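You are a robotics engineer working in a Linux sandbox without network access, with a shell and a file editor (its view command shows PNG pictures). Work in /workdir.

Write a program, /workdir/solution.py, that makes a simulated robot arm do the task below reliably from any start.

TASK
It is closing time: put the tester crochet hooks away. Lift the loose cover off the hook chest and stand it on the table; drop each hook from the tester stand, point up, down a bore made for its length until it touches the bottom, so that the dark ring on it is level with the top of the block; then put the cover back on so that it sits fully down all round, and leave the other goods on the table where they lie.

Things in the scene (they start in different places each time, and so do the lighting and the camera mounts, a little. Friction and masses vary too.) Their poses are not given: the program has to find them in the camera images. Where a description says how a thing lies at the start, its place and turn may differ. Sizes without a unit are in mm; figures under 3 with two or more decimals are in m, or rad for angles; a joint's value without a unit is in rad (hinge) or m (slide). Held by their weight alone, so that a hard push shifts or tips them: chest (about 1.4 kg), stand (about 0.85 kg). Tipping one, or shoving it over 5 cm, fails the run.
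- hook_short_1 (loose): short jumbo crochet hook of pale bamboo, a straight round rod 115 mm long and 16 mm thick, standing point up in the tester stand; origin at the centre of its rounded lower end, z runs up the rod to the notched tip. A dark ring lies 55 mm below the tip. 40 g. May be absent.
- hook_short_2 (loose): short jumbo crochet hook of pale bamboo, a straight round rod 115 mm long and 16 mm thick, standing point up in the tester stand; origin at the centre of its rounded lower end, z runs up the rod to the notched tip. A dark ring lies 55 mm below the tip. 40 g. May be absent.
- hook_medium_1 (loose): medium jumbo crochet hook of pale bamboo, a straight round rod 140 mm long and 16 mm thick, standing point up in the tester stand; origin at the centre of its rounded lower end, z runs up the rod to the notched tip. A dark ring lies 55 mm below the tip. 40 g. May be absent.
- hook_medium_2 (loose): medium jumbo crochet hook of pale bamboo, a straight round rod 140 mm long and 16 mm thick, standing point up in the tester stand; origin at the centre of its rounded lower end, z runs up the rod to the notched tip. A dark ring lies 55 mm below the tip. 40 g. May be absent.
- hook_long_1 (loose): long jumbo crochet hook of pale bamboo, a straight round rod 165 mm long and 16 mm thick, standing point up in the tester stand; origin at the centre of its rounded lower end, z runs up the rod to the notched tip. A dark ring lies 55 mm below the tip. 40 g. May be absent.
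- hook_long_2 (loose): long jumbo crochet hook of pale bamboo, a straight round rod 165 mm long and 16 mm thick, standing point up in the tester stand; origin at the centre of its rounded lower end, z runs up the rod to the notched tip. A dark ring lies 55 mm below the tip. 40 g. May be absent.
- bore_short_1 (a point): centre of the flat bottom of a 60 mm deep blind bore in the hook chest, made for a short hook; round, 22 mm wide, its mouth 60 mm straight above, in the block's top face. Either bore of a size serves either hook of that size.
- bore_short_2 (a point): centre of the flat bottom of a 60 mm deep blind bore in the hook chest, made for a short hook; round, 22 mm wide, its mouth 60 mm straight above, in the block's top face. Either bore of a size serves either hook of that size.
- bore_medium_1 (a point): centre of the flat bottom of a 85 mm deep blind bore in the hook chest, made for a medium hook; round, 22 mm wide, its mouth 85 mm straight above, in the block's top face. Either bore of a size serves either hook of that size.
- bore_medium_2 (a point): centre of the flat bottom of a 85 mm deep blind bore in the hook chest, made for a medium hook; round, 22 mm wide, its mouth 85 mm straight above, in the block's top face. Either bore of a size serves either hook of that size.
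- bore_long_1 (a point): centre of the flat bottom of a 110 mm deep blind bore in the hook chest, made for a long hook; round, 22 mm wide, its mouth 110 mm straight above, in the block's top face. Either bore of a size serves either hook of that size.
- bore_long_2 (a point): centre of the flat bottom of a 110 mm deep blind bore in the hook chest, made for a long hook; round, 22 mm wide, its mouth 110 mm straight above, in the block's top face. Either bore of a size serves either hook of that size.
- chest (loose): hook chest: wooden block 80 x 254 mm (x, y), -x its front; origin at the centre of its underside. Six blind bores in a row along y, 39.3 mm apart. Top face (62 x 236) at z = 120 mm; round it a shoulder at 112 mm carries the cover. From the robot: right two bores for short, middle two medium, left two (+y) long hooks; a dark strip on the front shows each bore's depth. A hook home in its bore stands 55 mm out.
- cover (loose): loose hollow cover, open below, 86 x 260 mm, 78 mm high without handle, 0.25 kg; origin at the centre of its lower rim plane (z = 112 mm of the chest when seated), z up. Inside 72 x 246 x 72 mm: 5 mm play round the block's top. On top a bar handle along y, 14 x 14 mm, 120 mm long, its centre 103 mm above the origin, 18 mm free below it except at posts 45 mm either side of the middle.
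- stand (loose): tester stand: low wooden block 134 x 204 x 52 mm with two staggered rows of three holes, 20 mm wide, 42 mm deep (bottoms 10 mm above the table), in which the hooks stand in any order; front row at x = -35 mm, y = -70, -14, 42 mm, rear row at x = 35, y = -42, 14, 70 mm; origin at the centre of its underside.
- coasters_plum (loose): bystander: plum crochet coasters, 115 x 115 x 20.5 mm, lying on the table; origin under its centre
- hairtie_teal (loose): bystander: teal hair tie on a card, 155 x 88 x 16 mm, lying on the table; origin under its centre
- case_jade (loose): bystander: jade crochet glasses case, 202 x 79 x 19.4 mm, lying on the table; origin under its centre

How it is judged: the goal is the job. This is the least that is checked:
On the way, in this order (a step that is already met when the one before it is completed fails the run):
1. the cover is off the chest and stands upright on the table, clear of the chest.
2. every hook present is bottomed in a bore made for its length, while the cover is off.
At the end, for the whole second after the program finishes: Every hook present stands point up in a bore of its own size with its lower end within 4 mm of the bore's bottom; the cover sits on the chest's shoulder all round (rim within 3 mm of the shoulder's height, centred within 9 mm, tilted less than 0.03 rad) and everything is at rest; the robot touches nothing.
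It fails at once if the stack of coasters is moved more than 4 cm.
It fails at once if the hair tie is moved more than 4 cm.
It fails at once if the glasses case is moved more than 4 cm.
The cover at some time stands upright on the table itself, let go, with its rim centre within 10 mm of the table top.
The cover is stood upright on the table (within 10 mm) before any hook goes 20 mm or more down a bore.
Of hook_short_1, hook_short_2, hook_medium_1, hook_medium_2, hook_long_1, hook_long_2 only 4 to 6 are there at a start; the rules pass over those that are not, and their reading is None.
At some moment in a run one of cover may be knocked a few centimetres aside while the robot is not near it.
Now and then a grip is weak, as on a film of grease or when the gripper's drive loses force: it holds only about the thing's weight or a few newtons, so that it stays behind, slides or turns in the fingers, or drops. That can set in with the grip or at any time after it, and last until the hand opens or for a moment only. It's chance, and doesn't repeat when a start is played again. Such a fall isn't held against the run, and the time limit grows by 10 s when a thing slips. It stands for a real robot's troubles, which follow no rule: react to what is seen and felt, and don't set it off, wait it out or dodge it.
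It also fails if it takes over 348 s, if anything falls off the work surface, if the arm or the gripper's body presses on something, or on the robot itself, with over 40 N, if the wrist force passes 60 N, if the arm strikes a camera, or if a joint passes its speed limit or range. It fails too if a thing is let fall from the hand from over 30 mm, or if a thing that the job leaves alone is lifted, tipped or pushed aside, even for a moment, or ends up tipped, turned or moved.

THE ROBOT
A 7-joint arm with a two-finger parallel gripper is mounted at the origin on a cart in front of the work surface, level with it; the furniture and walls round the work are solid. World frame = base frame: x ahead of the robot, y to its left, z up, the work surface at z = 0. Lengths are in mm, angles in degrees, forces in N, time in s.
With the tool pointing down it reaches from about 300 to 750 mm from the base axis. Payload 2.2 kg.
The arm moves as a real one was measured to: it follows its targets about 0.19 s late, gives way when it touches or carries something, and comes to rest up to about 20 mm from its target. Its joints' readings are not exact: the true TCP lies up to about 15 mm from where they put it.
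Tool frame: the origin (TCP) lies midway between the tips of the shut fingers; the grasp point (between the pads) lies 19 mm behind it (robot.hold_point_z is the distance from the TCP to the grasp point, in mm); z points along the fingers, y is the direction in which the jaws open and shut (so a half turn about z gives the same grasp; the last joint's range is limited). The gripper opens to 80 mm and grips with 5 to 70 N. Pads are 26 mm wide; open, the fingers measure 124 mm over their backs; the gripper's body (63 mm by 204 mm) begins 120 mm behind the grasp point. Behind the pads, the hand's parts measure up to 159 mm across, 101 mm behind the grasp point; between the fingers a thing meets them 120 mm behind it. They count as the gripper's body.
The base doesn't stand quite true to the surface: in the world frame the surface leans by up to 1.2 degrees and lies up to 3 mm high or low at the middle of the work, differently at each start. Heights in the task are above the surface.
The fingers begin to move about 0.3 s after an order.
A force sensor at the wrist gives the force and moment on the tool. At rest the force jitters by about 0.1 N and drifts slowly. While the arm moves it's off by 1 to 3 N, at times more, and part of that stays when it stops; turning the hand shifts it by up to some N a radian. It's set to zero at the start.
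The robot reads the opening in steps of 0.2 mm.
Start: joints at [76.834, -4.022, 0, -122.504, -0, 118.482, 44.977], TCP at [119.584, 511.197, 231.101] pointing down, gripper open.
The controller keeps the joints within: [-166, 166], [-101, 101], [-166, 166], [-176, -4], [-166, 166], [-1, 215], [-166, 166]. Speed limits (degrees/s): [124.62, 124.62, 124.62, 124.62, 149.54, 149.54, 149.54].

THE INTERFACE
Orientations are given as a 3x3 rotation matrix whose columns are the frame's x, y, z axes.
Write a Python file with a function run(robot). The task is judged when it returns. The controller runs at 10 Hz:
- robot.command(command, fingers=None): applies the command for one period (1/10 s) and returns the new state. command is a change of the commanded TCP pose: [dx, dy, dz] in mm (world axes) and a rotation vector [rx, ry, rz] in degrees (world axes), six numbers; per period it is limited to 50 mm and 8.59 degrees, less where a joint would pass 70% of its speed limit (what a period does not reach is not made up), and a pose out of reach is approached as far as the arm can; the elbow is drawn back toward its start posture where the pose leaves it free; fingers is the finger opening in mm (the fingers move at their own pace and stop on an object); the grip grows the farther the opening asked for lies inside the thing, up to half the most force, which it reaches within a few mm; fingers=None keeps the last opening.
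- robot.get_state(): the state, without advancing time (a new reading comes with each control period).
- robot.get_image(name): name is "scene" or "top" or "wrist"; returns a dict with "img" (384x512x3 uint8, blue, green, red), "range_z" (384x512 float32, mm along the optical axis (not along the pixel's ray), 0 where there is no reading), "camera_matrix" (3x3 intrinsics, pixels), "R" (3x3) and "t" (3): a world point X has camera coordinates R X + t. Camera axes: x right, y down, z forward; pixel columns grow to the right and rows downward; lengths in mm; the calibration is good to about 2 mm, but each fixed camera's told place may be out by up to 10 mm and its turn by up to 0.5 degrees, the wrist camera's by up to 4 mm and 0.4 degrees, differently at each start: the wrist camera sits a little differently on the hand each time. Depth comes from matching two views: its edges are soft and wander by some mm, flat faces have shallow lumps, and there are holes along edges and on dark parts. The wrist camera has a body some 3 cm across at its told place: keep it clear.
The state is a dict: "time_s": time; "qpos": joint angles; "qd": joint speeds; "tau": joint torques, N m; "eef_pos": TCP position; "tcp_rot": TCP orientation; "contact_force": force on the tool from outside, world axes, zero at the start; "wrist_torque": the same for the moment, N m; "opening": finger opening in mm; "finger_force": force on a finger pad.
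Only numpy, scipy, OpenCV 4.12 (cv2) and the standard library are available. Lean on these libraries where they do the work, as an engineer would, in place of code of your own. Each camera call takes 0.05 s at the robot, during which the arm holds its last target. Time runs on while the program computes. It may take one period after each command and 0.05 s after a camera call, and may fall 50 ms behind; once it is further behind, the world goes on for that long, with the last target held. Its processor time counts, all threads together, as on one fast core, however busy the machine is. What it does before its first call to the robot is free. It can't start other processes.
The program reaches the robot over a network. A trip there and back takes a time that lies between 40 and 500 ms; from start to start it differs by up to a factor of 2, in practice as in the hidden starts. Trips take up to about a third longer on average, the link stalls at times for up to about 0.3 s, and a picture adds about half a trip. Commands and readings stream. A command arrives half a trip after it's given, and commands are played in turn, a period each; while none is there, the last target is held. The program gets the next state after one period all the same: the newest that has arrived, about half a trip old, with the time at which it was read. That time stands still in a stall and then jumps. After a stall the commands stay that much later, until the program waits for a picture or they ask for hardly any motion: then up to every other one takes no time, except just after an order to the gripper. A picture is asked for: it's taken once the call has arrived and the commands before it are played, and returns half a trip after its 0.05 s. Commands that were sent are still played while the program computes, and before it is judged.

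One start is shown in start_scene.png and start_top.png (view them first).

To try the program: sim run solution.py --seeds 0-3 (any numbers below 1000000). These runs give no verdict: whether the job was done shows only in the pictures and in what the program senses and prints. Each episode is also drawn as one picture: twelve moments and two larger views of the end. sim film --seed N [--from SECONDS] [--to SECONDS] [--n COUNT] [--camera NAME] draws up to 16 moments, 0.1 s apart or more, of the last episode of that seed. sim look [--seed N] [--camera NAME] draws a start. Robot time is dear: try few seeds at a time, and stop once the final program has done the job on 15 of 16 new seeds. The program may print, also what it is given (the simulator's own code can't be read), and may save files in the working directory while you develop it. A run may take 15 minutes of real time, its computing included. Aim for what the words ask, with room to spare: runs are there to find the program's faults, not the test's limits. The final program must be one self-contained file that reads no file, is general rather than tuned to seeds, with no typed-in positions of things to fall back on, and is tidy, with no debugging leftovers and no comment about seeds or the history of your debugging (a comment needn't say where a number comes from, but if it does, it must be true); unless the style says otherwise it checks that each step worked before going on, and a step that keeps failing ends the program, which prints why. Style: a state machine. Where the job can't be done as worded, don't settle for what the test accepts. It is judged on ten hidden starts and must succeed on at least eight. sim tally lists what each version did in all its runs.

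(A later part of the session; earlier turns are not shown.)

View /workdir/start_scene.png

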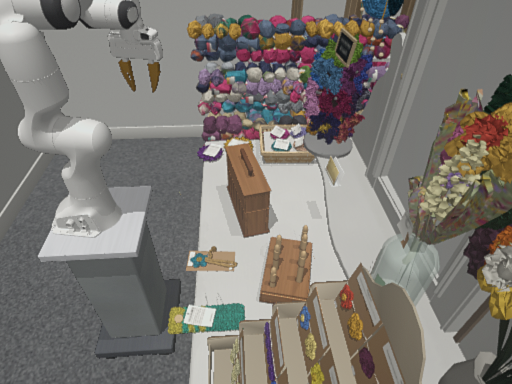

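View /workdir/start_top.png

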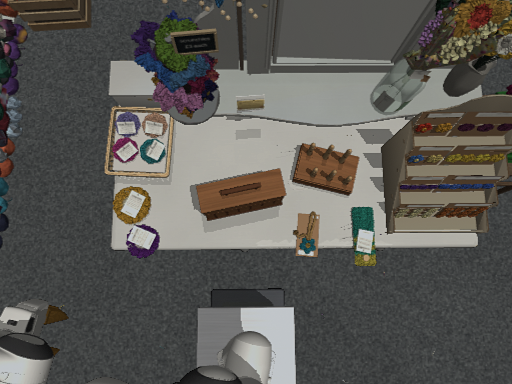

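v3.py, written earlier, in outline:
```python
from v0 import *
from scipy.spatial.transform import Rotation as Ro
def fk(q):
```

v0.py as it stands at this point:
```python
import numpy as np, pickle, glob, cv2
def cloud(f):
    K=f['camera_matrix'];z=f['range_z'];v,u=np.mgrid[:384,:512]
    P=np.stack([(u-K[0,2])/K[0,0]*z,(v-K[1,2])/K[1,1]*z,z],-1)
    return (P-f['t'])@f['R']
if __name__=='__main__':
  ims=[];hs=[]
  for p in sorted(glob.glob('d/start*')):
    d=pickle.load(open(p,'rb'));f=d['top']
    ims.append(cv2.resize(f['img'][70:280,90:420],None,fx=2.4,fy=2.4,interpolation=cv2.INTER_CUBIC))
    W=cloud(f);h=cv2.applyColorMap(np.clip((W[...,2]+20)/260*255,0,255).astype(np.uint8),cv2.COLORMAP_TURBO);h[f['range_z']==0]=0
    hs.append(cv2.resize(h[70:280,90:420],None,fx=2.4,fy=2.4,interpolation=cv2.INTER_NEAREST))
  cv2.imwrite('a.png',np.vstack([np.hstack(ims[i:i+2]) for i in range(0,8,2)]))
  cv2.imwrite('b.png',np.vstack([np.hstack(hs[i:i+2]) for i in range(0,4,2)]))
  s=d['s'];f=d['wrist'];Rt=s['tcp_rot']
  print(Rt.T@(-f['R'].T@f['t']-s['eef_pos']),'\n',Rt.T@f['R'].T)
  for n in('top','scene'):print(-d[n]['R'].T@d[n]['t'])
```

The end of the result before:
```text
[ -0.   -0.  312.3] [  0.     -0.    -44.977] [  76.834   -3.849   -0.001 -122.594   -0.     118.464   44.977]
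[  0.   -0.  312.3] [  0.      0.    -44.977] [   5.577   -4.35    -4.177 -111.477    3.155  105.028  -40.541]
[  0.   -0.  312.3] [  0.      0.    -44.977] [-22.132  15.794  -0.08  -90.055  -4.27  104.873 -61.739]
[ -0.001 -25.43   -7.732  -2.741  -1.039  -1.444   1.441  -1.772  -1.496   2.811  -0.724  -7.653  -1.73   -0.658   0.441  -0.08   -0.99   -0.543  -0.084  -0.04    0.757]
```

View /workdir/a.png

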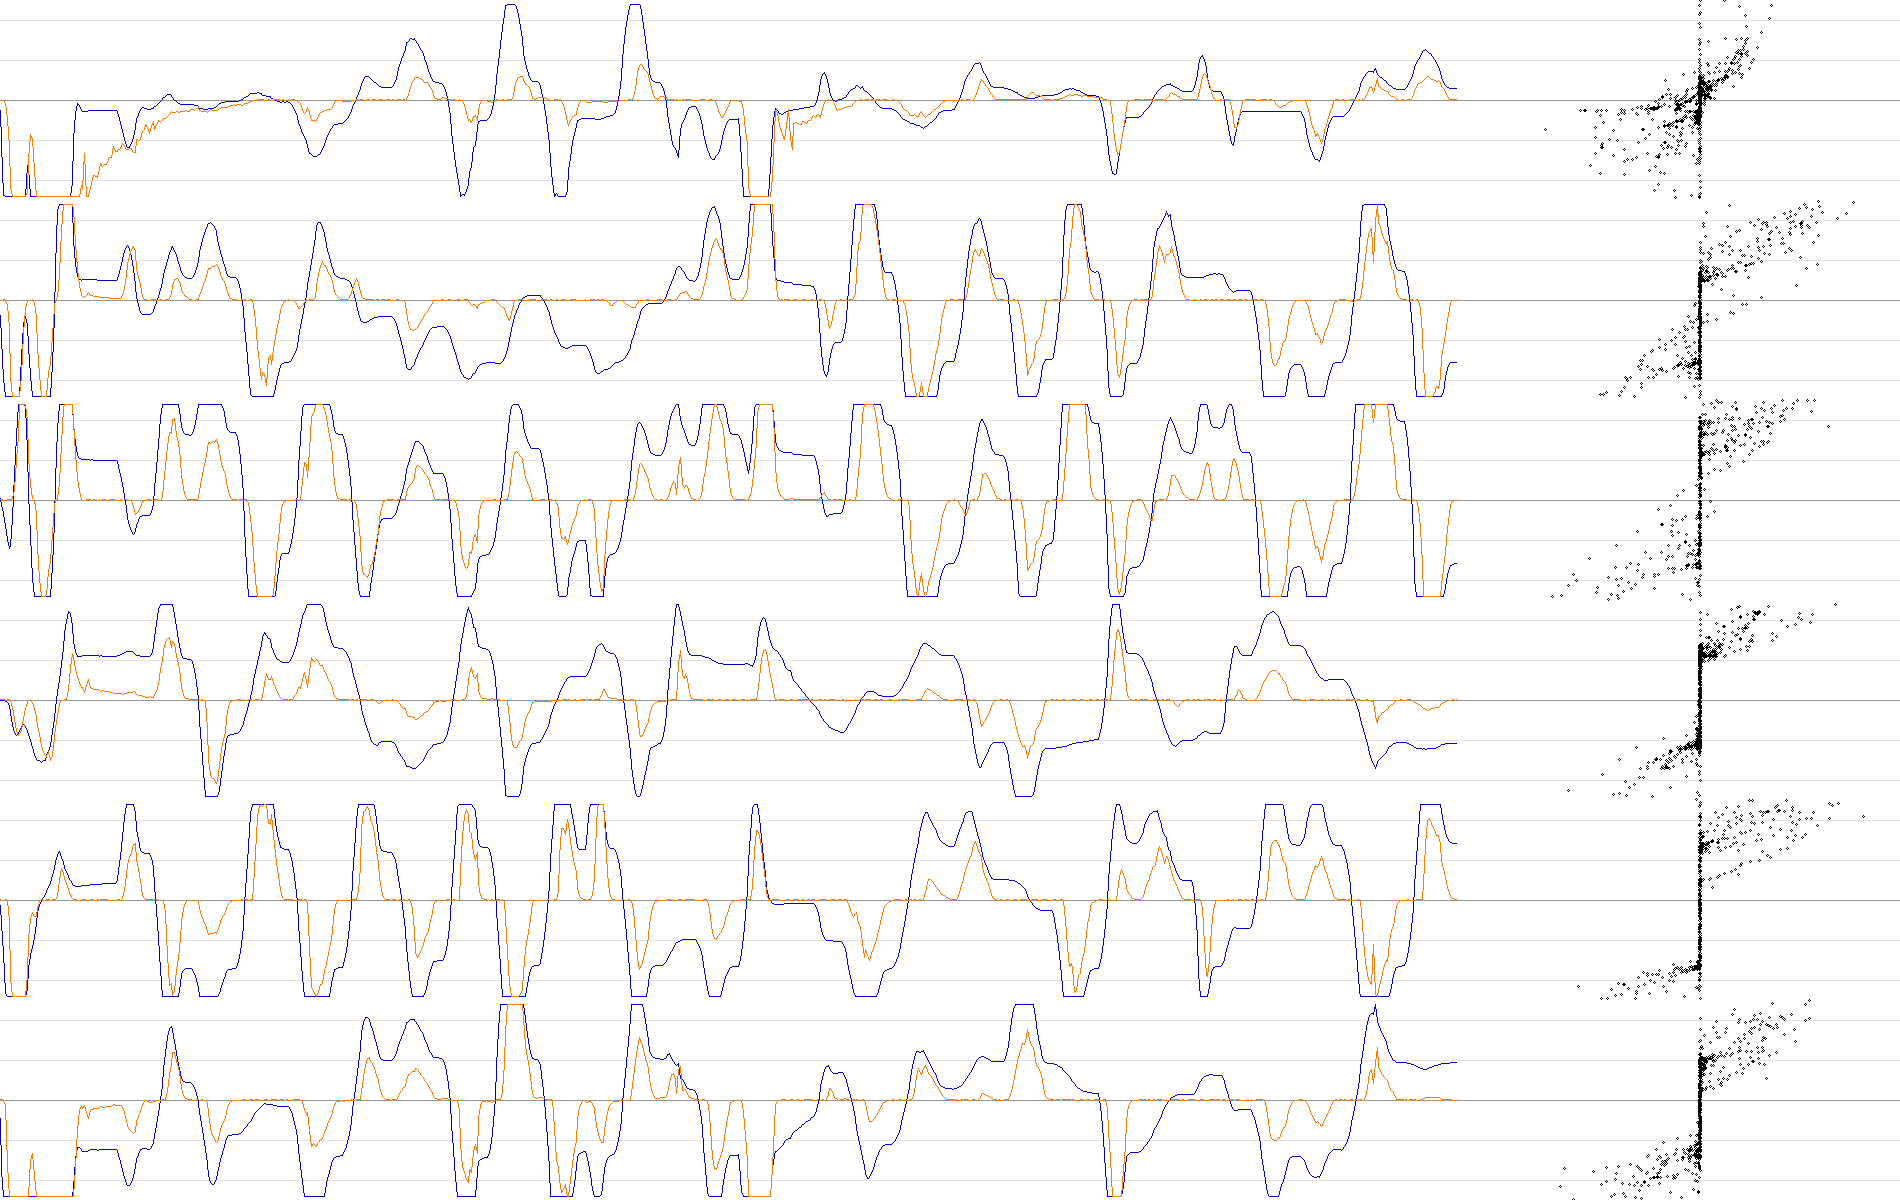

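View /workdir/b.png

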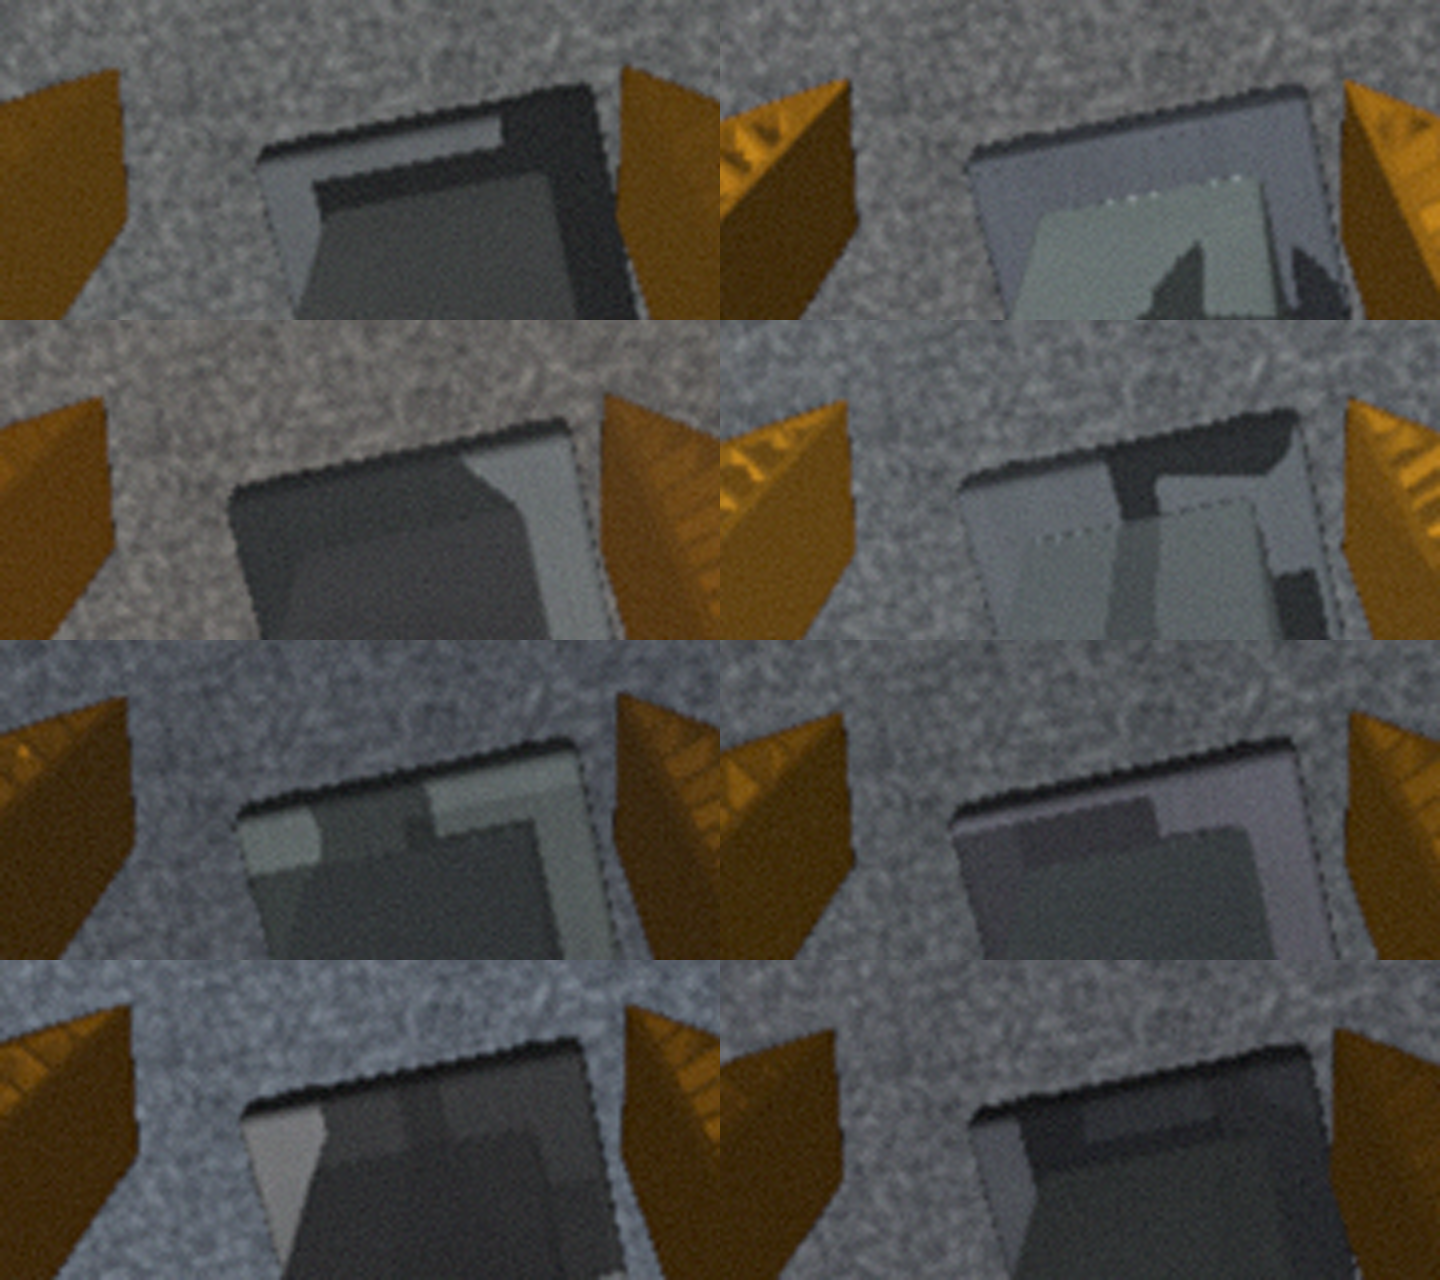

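```bash
cd /workdir; cat > v4.py <<'E'
from v3 import *
from scipy.optimize import least_squares
log=pickle.load(open('d/ident.pkl','rb'))
q=np.array([l[2]['qpos'] for l in log]);qd=np.gradient(q,axis=0)*10
C=np.array([l[0] for l in log])
E=np.array([np.r_[c-s['eef_pos'],Ro.from_matrix(R@s['tcp_rot'].T).as_rotvec(degrees=True)] for c,R,s in log])
J=np.array([jac(s['qpos'],s['eef_pos']) for _,_,s in log])
eq=np.array([np.linalg.pinv(j)@e for j,e in zip(J,E)])
def Jf(q,off):
    T=fk(q)[-1];j=jac(q,T[:3,3]+off*T[:3,2]);j[:3]*=180/np.pi/1000;return j
rest=np.array([i for i in range(60,len(log)) if np.abs(C[i]-C[i-7]).max()<1e-6])
# last direction of each joint in the preceding second
mv=np.array([q[i]-q[i-9] for i in rest])
def model(p):
    Kq=np.array([40,30,50,25,35,25,10.])*np.exp(p[:7]);Kx=np.r_[[p[7]*750]*3,[p[8]*15]*3]
    return np.array([(np.diag(Kq)+Jf(q[i],p[9]*100).T@np.diag(Kx)@Jf(q[i],p[9]*100))@np.radians(eq[i]) for i in rest])
for p in([0]*7+[0,0,1.07],[0]*7+[1,1,1.07],[0]*7+[.533,1,1.07],[0]*7+[1,1,3.12]):
    t=model(np.array(p,float));print(p[7:])
    for j in range(7):
        a,b=t[mv[:,j]>.05,j],t[mv[:,j]<-.05,j];print('  ',j+1,len(a),len(b),np.array([a.mean(),a.std(),b.mean(),b.std()]), round((a.std()+b.std())/(a.mean()-b.mean()),3))
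E
python3 v4.py
```

```text
[0, 0, 1.07]
   1 20 52 [ 0.173  0.09  -0.128  0.119] 0.695
   2 34 22 [ 0.251  0.12  -0.755  0.148] 0.267
   3 49 16 [ 0.01   0.152 -0.208  0.109] 1.194
   4 47 24 [ 0.563  0.205 -0.55   0.186] 0.352
   5 32 20 [ 0.653  0.08  -0.622  0.048] 0.1
   6 27 22 [ 0.495  0.166 -0.726  0.023] 0.155
   7 22 33 [ 0.131  0.049 -0.211  0.027] 0.22
[1, 1, 1.07]
   1 20 52 [ 0.739  0.435 -0.861  0.492] 0.579
   2 34 22 [-1.64   0.265 -4.323  0.287] 0.206
   3 49 16 [-0.198  0.635 -1.13   0.541] 1.262
   4 47 24 [2.884 0.248 0.941 0.138] 0.199
   5 32 20 [ 0.814  0.129 -0.795  0.088] 0.135
   6 27 22 [ 0.915  0.121 -0.325  0.042] 0.132
   7 22 33 [ 0.254  0.013 -0.375  0.035] 0.075
[0.533, 1, 1.07]
   1 20 52 [ 0.45   0.245 -0.475  0.303] 0.593
   2 34 22 [-0.792  0.122 -2.78   0.146] 0.135
   3 49 16 [-0.071  0.354 -0.687  0.255] 0.989
   4 47 24 [1.809 0.203 0.398 0.033] 0.167
   5 32 20 [ 0.851  0.122 -0.828  0.056] 0.106
   6 27 22 [ 0.876  0.084 -0.572  0.026] 0.076
   7 22 33 [ 0.254  0.013 -0.375  0.035] 0.075
[1, 1, 3.12]
   1 20 52 [-0.907  0.523  0.11   0.911] -1.411
   2 34 22 [-2.198  0.337 -3.644  0.305] 0.444
   3 49 16 [-0.036  0.987 -0.613  1.134] 3.675
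   4 47 24 [3.341 0.905 1.445 0.376] 0.676
   5 32 20 [ 1.361  0.289 -1.36   0.275] 0.207
   6 27 22 [ 1.574  0.614 -0.528  0.265] 0.418
   7 22 33 [ 0.254  0.013 -0.375  0.035] 0.075
```

```bash
cd /workdir; cat > v5.py <<'E'
from v0 import *
import time
from scipy.optimize import least_squares
from scipy.special import expit
from scipy.spatial.transform import Rotation as Ro
np.set_printoptions(precision=2,suppress=True,linewidth=200)
def plane(P,w0,bands):
    w=np.array(w0,float);A=np.c_[P[:,:2],np.ones(len(P))]
    for b in bands:
        k=np.abs(A@w-P[:,2])<b;w=np.linalg.lstsq(A[k],P[k,2],rcond=None)[0]
    return w,(A@w-P[:,2])[k].std()
def box(x,y,hx,hy):
    a,b=np.abs(x)-hx,np.abs(y)-hy
    return np.maximum(a,b)
def fit(f,x0,h,hx,hy,t=5):
    W=cloud(f);ok=f['range_z']>0;c=-f['R'].T@f['t']
    P=W[ok][::5];fl,fs=plane(P[(P[:,0]>370)&(P[:,0]<720)],[0,0,0],[20,8,4,3])
    def sd(Q,p):
        d=Q[:,:2]-p[:2];cs,sn=np.cos(p[2]),np.sin(p[2]);return box(d[:,0]*cs+d[:,1]*sn,-d[:,0]*sn+d[:,1]*cs,hx,hy)
    p=np.r_[x0[:2],np.radians(x0[2]),0]
    tp,ts=plane(P[sd(P,p)<-8],fl+[0,0,h],[8,4,2])
    z=W[...,2]-W[...,:2]@tp[:2]-tp[2];cz=c[2]-c[:2]@tp[:2]-tp[2]
    use=ok&~(cv2.dilate((ok&(z>t)).astype(np.uint8),np.ones((5,5)))>0)
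    Q=W[use];z=z[use];ins=z>-t
    a=np.where(ins[:,None],Q,c+(Q-c)*(cz/(cz-z))[:,None]);b=np.where(ins[:,None],Q,c+(Q-c)*((cz+t)/(cz-z))[:,None])
    for sg in(4,1.5,.6):
        k=np.abs(sd(a,p))<5*sg;A,B,I=a[k],b[k],ins[k]
        p=least_squares(lambda p:expit(-(np.minimum(sd(A,p),sd(B,p))+p[3])/sg)-I,p,x_scale=[1,1,.01,1]).x
    print('xy',p[:2],'yaw %.2f shrink %.2f'%(np.degrees(p[2]),p[3]),'top z %.1f h %.1f'%(tp@[p[0],p[1],1],(tp-fl)@[p[0],p[1],1]),'tilt',np.degrees(tp[:2]),np.degrees(fl[:2]),'sd %.2f %.2f'%(ts,fs),'tcp',f['s']['eef_pos'])
    return W,fl
def coarse(f,h,lo,hi):
    W=cloud(f);P=W[f['range_z']>0];fl,_=plane(P[(P[:,0]>370)&(P[:,0]<720)&(abs(P[:,1])<400)],[0,0,0],[25,10,5])
    z=W[...,2]-W[...,:2]@fl[:2]-fl[2]
    m=((z>h-lo)&(z<h+hi)&(W[...,0]>350)&(W[...,0]<715)&(W[...,1]<230)&(W[...,1]>-440)).astype(np.uint8)
    n,l,st,_=cv2.connectedComponentsWithStats(cv2.morphologyEx(m,cv2.MORPH_OPEN,np.ones((3,3))));k=1+st[1:,4].argmax()
    (x,y),(w,hh),a=cv2.minAreaRect(W[l==k][:,:2].astype(np.float32))
    if w>hh:a+=90
    return np.array([x,y,(a+90)%180-90])
for pth in sorted(glob.glob('d/probe*')):
    log,pics=pickle.load(open(pth,'rb'))
    cv=coarse(pics[0],190,12,12);st=coarse(pics[0],52,12,12);print(cv,st)
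    for i in list(range(2,16))+[22]:fit(pics[i],cv,190,43,130)
    for i in range(16,20):
        W,fl=fit(pics[i],st,52,67,102)
E
time python3 v5.py
cat > v6.py <<'E'
from v0 import *
np.set_printoptions(precision=2,suppress=True,linewidth=200)
def tips(f,s):
    im=f['img'].astype(np.float32);sat=(im[...,2]-im[...,0])/(im[...,2]+im[...,0]+1)
    K=f['camera_matrix'];Rt=s['tcp_rot'];c=Rt.T@(-f['R'].T@f['t']-s['eef_pos']);R=Rt.T@f['R'].T
    m=(cv2.resize(sat,None,fx=4,fy=4,interpolation=cv2.INTER_LINEAR)>.3).astype(np.uint8)
    v,u=np.nonzero(m[190*4:265*4,140*4:320*4]);u=(u+.5)/4-.5+140;v=(v+.5)/4-.5+190
    out=[]
    for sg in(1,-1):
        k=(u-230)*sg<0;uu,vv=u[k],v[k];i=np.argmax(sg*uu*.6-vv);out.append([uu[i],vv[i]])
    d=np.c_[(np.array(out)-K[:2,2])/K[0,0],[1,1]]@R.T
    P=c+d*(-c[2]/d[:,2:])
    T=(cloud(f)-s['eef_pos'])@Rt;ok=f['range_z']>0
    pads=[np.median(T[ok&(abs(T[...,0])<7)&(T[...,2]>-40)&(T[...,2]<-10)&(T[...,1]*g>0)][:,1]) for g in(-1,1)]
    print(np.ravel(out),P[:,:2].mean(0),P[1,:2]-P[0,:2],np.array(pads),np.percentile(T[ok&(T[...,2]<15)&(abs(T[...,1])<50)&(abs(T[...,0])<10)][:,2],[97,99]))
for p in sorted(glob.glob('d/start*')):
    d=pickle.load(open(p,'rb'));tips(d['wrist'],d['s'])
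E
python3 v6.py
```

```text
[568.78  54.43  10.68] [ 594.88 -226.02   26.59]
xy [582.14  30.8 ] yaw 10.41 shrink 1.88 top z 193.3 h 190.0 tilt [ 0.35 -0.85] [ 0.19 -0.86] sd 0.75 0.99 tcp [538.25  -2.77 324.32]
xy [580.74  31.95] yaw 10.65 shrink 1.40 top z 192.4 h 189.9 tilt [ 0.24 -0.96] [ 0.14 -0.95] sd 0.70 0.89 tcp [536.75 -43.11 253.19]
xy [580.69  32.23] yaw 10.57 shrink 1.48 top z 192.4 h 190.0 tilt [ 0.23 -0.93] [ 0.13 -0.94] sd 0.72 0.91 tcp [538.19 -42.51 254.46]
xy [580.59  32.3 ] yaw 10.64 shrink 1.44 top z 192.4 h 190.0 tilt [ 0.26 -0.9 ] [ 0.14 -0.94] sd 0.71 0.89 tcp [541.78 -42.35 255.89]
xy [580.91  31.12] yaw 10.54 shrink 1.41 top z 192.4 h 190.0 tilt [ 0.23 -0.93] [ 0.14 -0.94] sd 0.70 0.90 tcp [541.77 -42.53 255.9 ]
xy [580.64  32.29] yaw 10.65 shrink 1.35 top z 192.4 h 189.9 tilt [ 0.22 -0.92] [ 0.13 -0.94] sd 0.72 0.90 tcp [541.19 -43.11 255.29]
xy [580.59  32.97] yaw 10.63 shrink 1.37 top z 192.4 h 189.9 tilt [ 0.27 -0.9 ] [ 0.14 -0.93] sd 0.70 0.90 tcp [541.42 -38.33 255.14]
xy [580.7   32.43] yaw 10.55 shrink 1.44 top z 192.5 h 189.9 tilt [ 0.28 -0.93] [ 0.15 -0.93] sd 0.69 0.90 tcp [541.59 -33.64 254.97]
xy [580.64  32.72] yaw 10.59 shrink 1.34 top z 192.5 h 190.0 tilt [ 0.22 -0.93] [ 0.15 -0.93] sd 0.71 0.89 tcp [541.51 -35.   254.99]
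xy [580.68  32.44] yaw 10.65 shrink 1.49 top z 192.4 h 190.0 tilt [ 0.18 -0.93] [ 0.15 -0.94] sd 0.71 0.89 tcp [541.   -42.12 254.98]
xy [580.82  31.98] yaw 10.53 shrink 1.43 top z 192.4 h 189.9 tilt [ 0.21 -0.92] [ 0.15 -0.93] sd 0.70 0.91 tcp [541.4  -42.13 257.86]
xy [580.79  32.22] yaw 10.52 shrink 1.36 top z 192.4 h 189.9 tilt [ 0.19 -0.94] [ 0.15 -0.93] sd 0.70 0.89 tcp [541.92 -42.27 261.7 ]
xy [580.8   32.26] yaw 10.68 shrink 1.42 top z 192.4 h 189.9 tilt [ 0.25 -0.92] [ 0.14 -0.92] sd 0.70 0.90 tcp [541.91 -42.37 261.7 ]
xy [580.63  31.97] yaw 10.60 shrink 1.45 top z 192.5 h 190.0 tilt [ 0.23 -0.9 ] [ 0.14 -0.94] sd 0.70 0.91 tcp [538.35 -42.18 257.43]
xy [568.99  21.96] yaw 10.66 shrink 1.79 top z 191.6 h 189.1 tilt [6.42 2.29] [ 0.11 -0.93] sd 0.69 0.90 tcp [540.08 -39.5  255.18]
xy [ 609.75 -263.74] yaw 18.57 shrink 16.46 top z 54.7 h 51.9 tilt [-0.31 -1.55] [-0.31 -1.46] sd 0.78 0.95 tcp [ 579.25 -279.34  254.28]
xy [ 605.49 -256.01] yaw 26.63 shrink 11.00 top z 54.3 h 52.0 tilt [-0.38 -1.63] [-0.33 -1.44] sd 0.78 0.89 tcp [ 577.69 -277.    202.66]
xy [ 606.8  -256.27] yaw 23.74 shrink 9.03 top z 54.5 h 51.9 tilt [-0.43 -1.44] [-0.4 -1.4] sd 0.73 0.88 tcp [ 560.95 -280.13  203.97]
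xy [ 603.72 -244.62] yaw 29.94 shrink 13.84 top z 54.6 h 51.9 tilt [-0.32 -1.26] [-0.32 -1.26] sd 0.75 0.83 tcp [ 540.93 -279.52  203.93]
[482.44  22.76 -12.88] [ 584.87 -311.36   11.72]
xy [488.59  13.46] yaw -13.06 shrink 2.19 top z 198.8 h 188.7 tilt [ 0.92 -0.2 ] [ 0.9  -0.16] sd 0.74 0.96 tcp [538.23  -2.78 324.32]
xy [488.43  15.53] yaw -13.02 shrink 1.53 top z 197.5 h 188.7 tilt [ 0.89 -0.24] [ 0.84 -0.24] sd 0.68 0.89 tcp [536.73 -43.11 253.22]
xy [488.47  15.35] yaw -13.07 shrink 1.62 top z 197.5 h 188.6 tilt [ 0.88 -0.21] [ 0.84 -0.22] sd 0.70 0.90 tcp [538.14 -42.52 254.45]
xy [488.68  15.83] yaw -13.05 shrink 1.54 top z 197.5 h 188.7 tilt [ 0.9  -0.25] [ 0.84 -0.22] sd 0.70 0.87 tcp [541.78 -42.35 255.9 ]
xy [488.59  15.6 ] yaw -13.02 shrink 1.60 top z 197.5 h 188.6 tilt [ 0.86 -0.23] [ 0.82 -0.21] sd 0.70 0.88 tcp [541.77 -42.53 255.92]
xy [488.54  15.33] yaw -13.09 shrink 1.51 top z 197.5 h 188.7 tilt [ 0.92 -0.24] [ 0.82 -0.21] sd 0.70 0.87 tcp [541.2  -43.13 255.3 ]
xy [488.65  15.59] yaw -13.01 shrink 1.61 top z 197.5 h 188.6 tilt [ 0.92 -0.23] [ 0.83 -0.21] sd 0.70 0.88 tcp [541.41 -38.33 255.15]
xy [488.48  15.26] yaw -13.00 shrink 1.67 top z 197.6 h 188.7 tilt [ 0.97 -0.24] [ 0.86 -0.21] sd 0.70 0.88 tcp [541.59 -33.65 254.99]
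xy [488.7   16.05] yaw -13.10 shrink 1.64 top z 197.6 h 188.7 tilt [ 0.88 -0.2 ] [ 0.85 -0.21] sd 0.69 0.88 tcp [541.49 -34.98 254.98]
xy [488.64  15.7 ] yaw -13.02 shrink 1.65 top z 197.5 h 188.7 tilt [ 0.89 -0.24] [ 0.83 -0.22] sd 0.69 0.88 tcp [540.98 -42.1  254.97]
xy [488.62  15.59] yaw -12.98 shrink 1.60 top z 197.6 h 188.7 tilt [ 0.98 -0.24] [ 0.86 -0.22] sd 0.70 0.89 tcp [541.41 -42.15 257.85]
xy [488.63  16.08] yaw -13.05 shrink 1.50 top z 197.6 h 188.7 tilt [ 0.88 -0.2 ] [ 0.83 -0.2 ] sd 0.71 0.89 tcp [541.9  -42.29 261.68]
xy [488.64  15.55] yaw -13.06 shrink 1.61 top z 197.7 h 188.7 tilt [ 0.91 -0.26] [ 0.85 -0.22] sd 0.70 0.88 tcp [541.88 -42.39 261.66]
xy [488.54  15.37] yaw -13.05 shrink 1.64 top z 197.6 h 188.7 tilt [ 0.93 -0.23] [ 0.83 -0.2 ] sd 0.70 0.88 tcp [538.35 -42.19 257.4 ]
xy [488.45  14.77] yaw -13.04 shrink 1.67 top z 197.4 h 188.6 tilt [ 0.87 -0.23] [ 0.81 -0.22] sd 0.69 0.87 tcp [540.07 -39.5  255.2 ]
xy [ 590.06 -328.63] yaw 11.38 shrink 10.60 top z 59.8 h 51.5 tilt [ 0.5  -0.79] [ 0.39 -0.74] sd 0.81 0.94 tcp [ 579.16 -279.06  254.45]
xy [ 590.03 -327.84] yaw 11.31 shrink 10.45 top z 59.2 h 51.5 tilt [ 0.49 -0.8 ] [ 0.38 -0.75] sd 0.74 0.88 tcp [ 577.77 -276.83  202.67]
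xy [ 588.74 -326.36] yaw 11.40 shrink 10.92 top z 59.1 h 51.5 tilt [ 0.47 -0.48] [ 0.37 -0.52] sd 0.73 0.88 tcp [ 561.   -280.04  203.96]
xy [ 588.23 -325.29] yaw 11.20 shrink 10.62 top z 59.3 h 51.6 tilt [ 0.68 -0.36] [ 0.62 -0.34] sd 0.76 0.84 tcp [ 540.99 -279.44  203.94]
[168.88 207.38 295.88 206.38] [11.84 -0.97] [ 0.67 81.99] [-40.85  39.15] [-19.72 -10.26]
[171.12 209.62 295.88 209.88] [ 9.89 -0.25] [-0.17 80.7 ] [-40.67  40.05] [-17.75  -8.87]
[164.38 209.12 291.12 208.62] [10.5  -3.99] [ 0.34 81.95] [-43.67  36.29] [-18.28  -9.19]
[170.88 210.12 297.12 209.62] [9.83 0.05] [ 0.34 81.68] [-39.54  39.84] [-18.59 -10.1 ]
[170.38 204.38 294.88 203.62] [13.77 -0.78] [ 0.5  80.19] [-40.77  39.21] [-16.25  -6.09]
[169.38 208.12 297.88 207.88] [11.08 -0.19] [ 0.17 83.02] [-39.86  40.37] [-19.54 -10.57]
[171.12 201.38 296.62 201.38] [15.52  0.06] [-0.   80.66] [-40.27  40.13] [-16.78  -6.49]
[167.38 207.38 293.62 207.38] [11.52 -2.19] [ 0.   81.53] [-41.95  38.19] [-18.72  -8.69]

real	0m6.150s
user	0m23.268s
sys	0m0.336s
```

```bash
cd /workdir; cat > v7.py <<'E'
from v0 import *
np.set_printoptions(precision=1,suppress=True,linewidth=200)
log,pics=pickle.load(open(sorted(glob.glob('d/probe*'))[1],'rb'))
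f=pics[18];W=cloud(f);ok=f['range_z']>0
a=np.radians(11.4);L=(W-[588.7,-326.4,59.1-52])@np.array([[np.cos(a),-np.sin(a),0],[np.sin(a),np.cos(a),0],[0,0,1]])
P=L[ok];P=P[(abs(P[:,0])<100)&(abs(P[:,1])<130)&(P[:,2]<200)]
im=np.full((1000,1700,3),255,np.uint8)
for p in P:
    im[int(900-p[2]*4),int(400+p[0]*4)]=0;im[int(900-p[2]*3),int(1250+p[1]*3)]=0
cv2.imwrite('a.png',im)
cv2.imwrite('b.png',np.hstack([cv2.resize(pics[i]['img'][0:260,110:400],None,fx=3,fy=3,interpolation=cv2.INTER_CUBIC) for i in(17,19)]))
print(np.percentile(P[abs(P[:,2]-52)<3][:,:2],[.2,99.8],axis=0))
E
python3 v7.py
```

View /workdir/a.png

View /workdir/b.png

```text
[[-59.9 -96.1]
 [ 60.5  93.9]]
```

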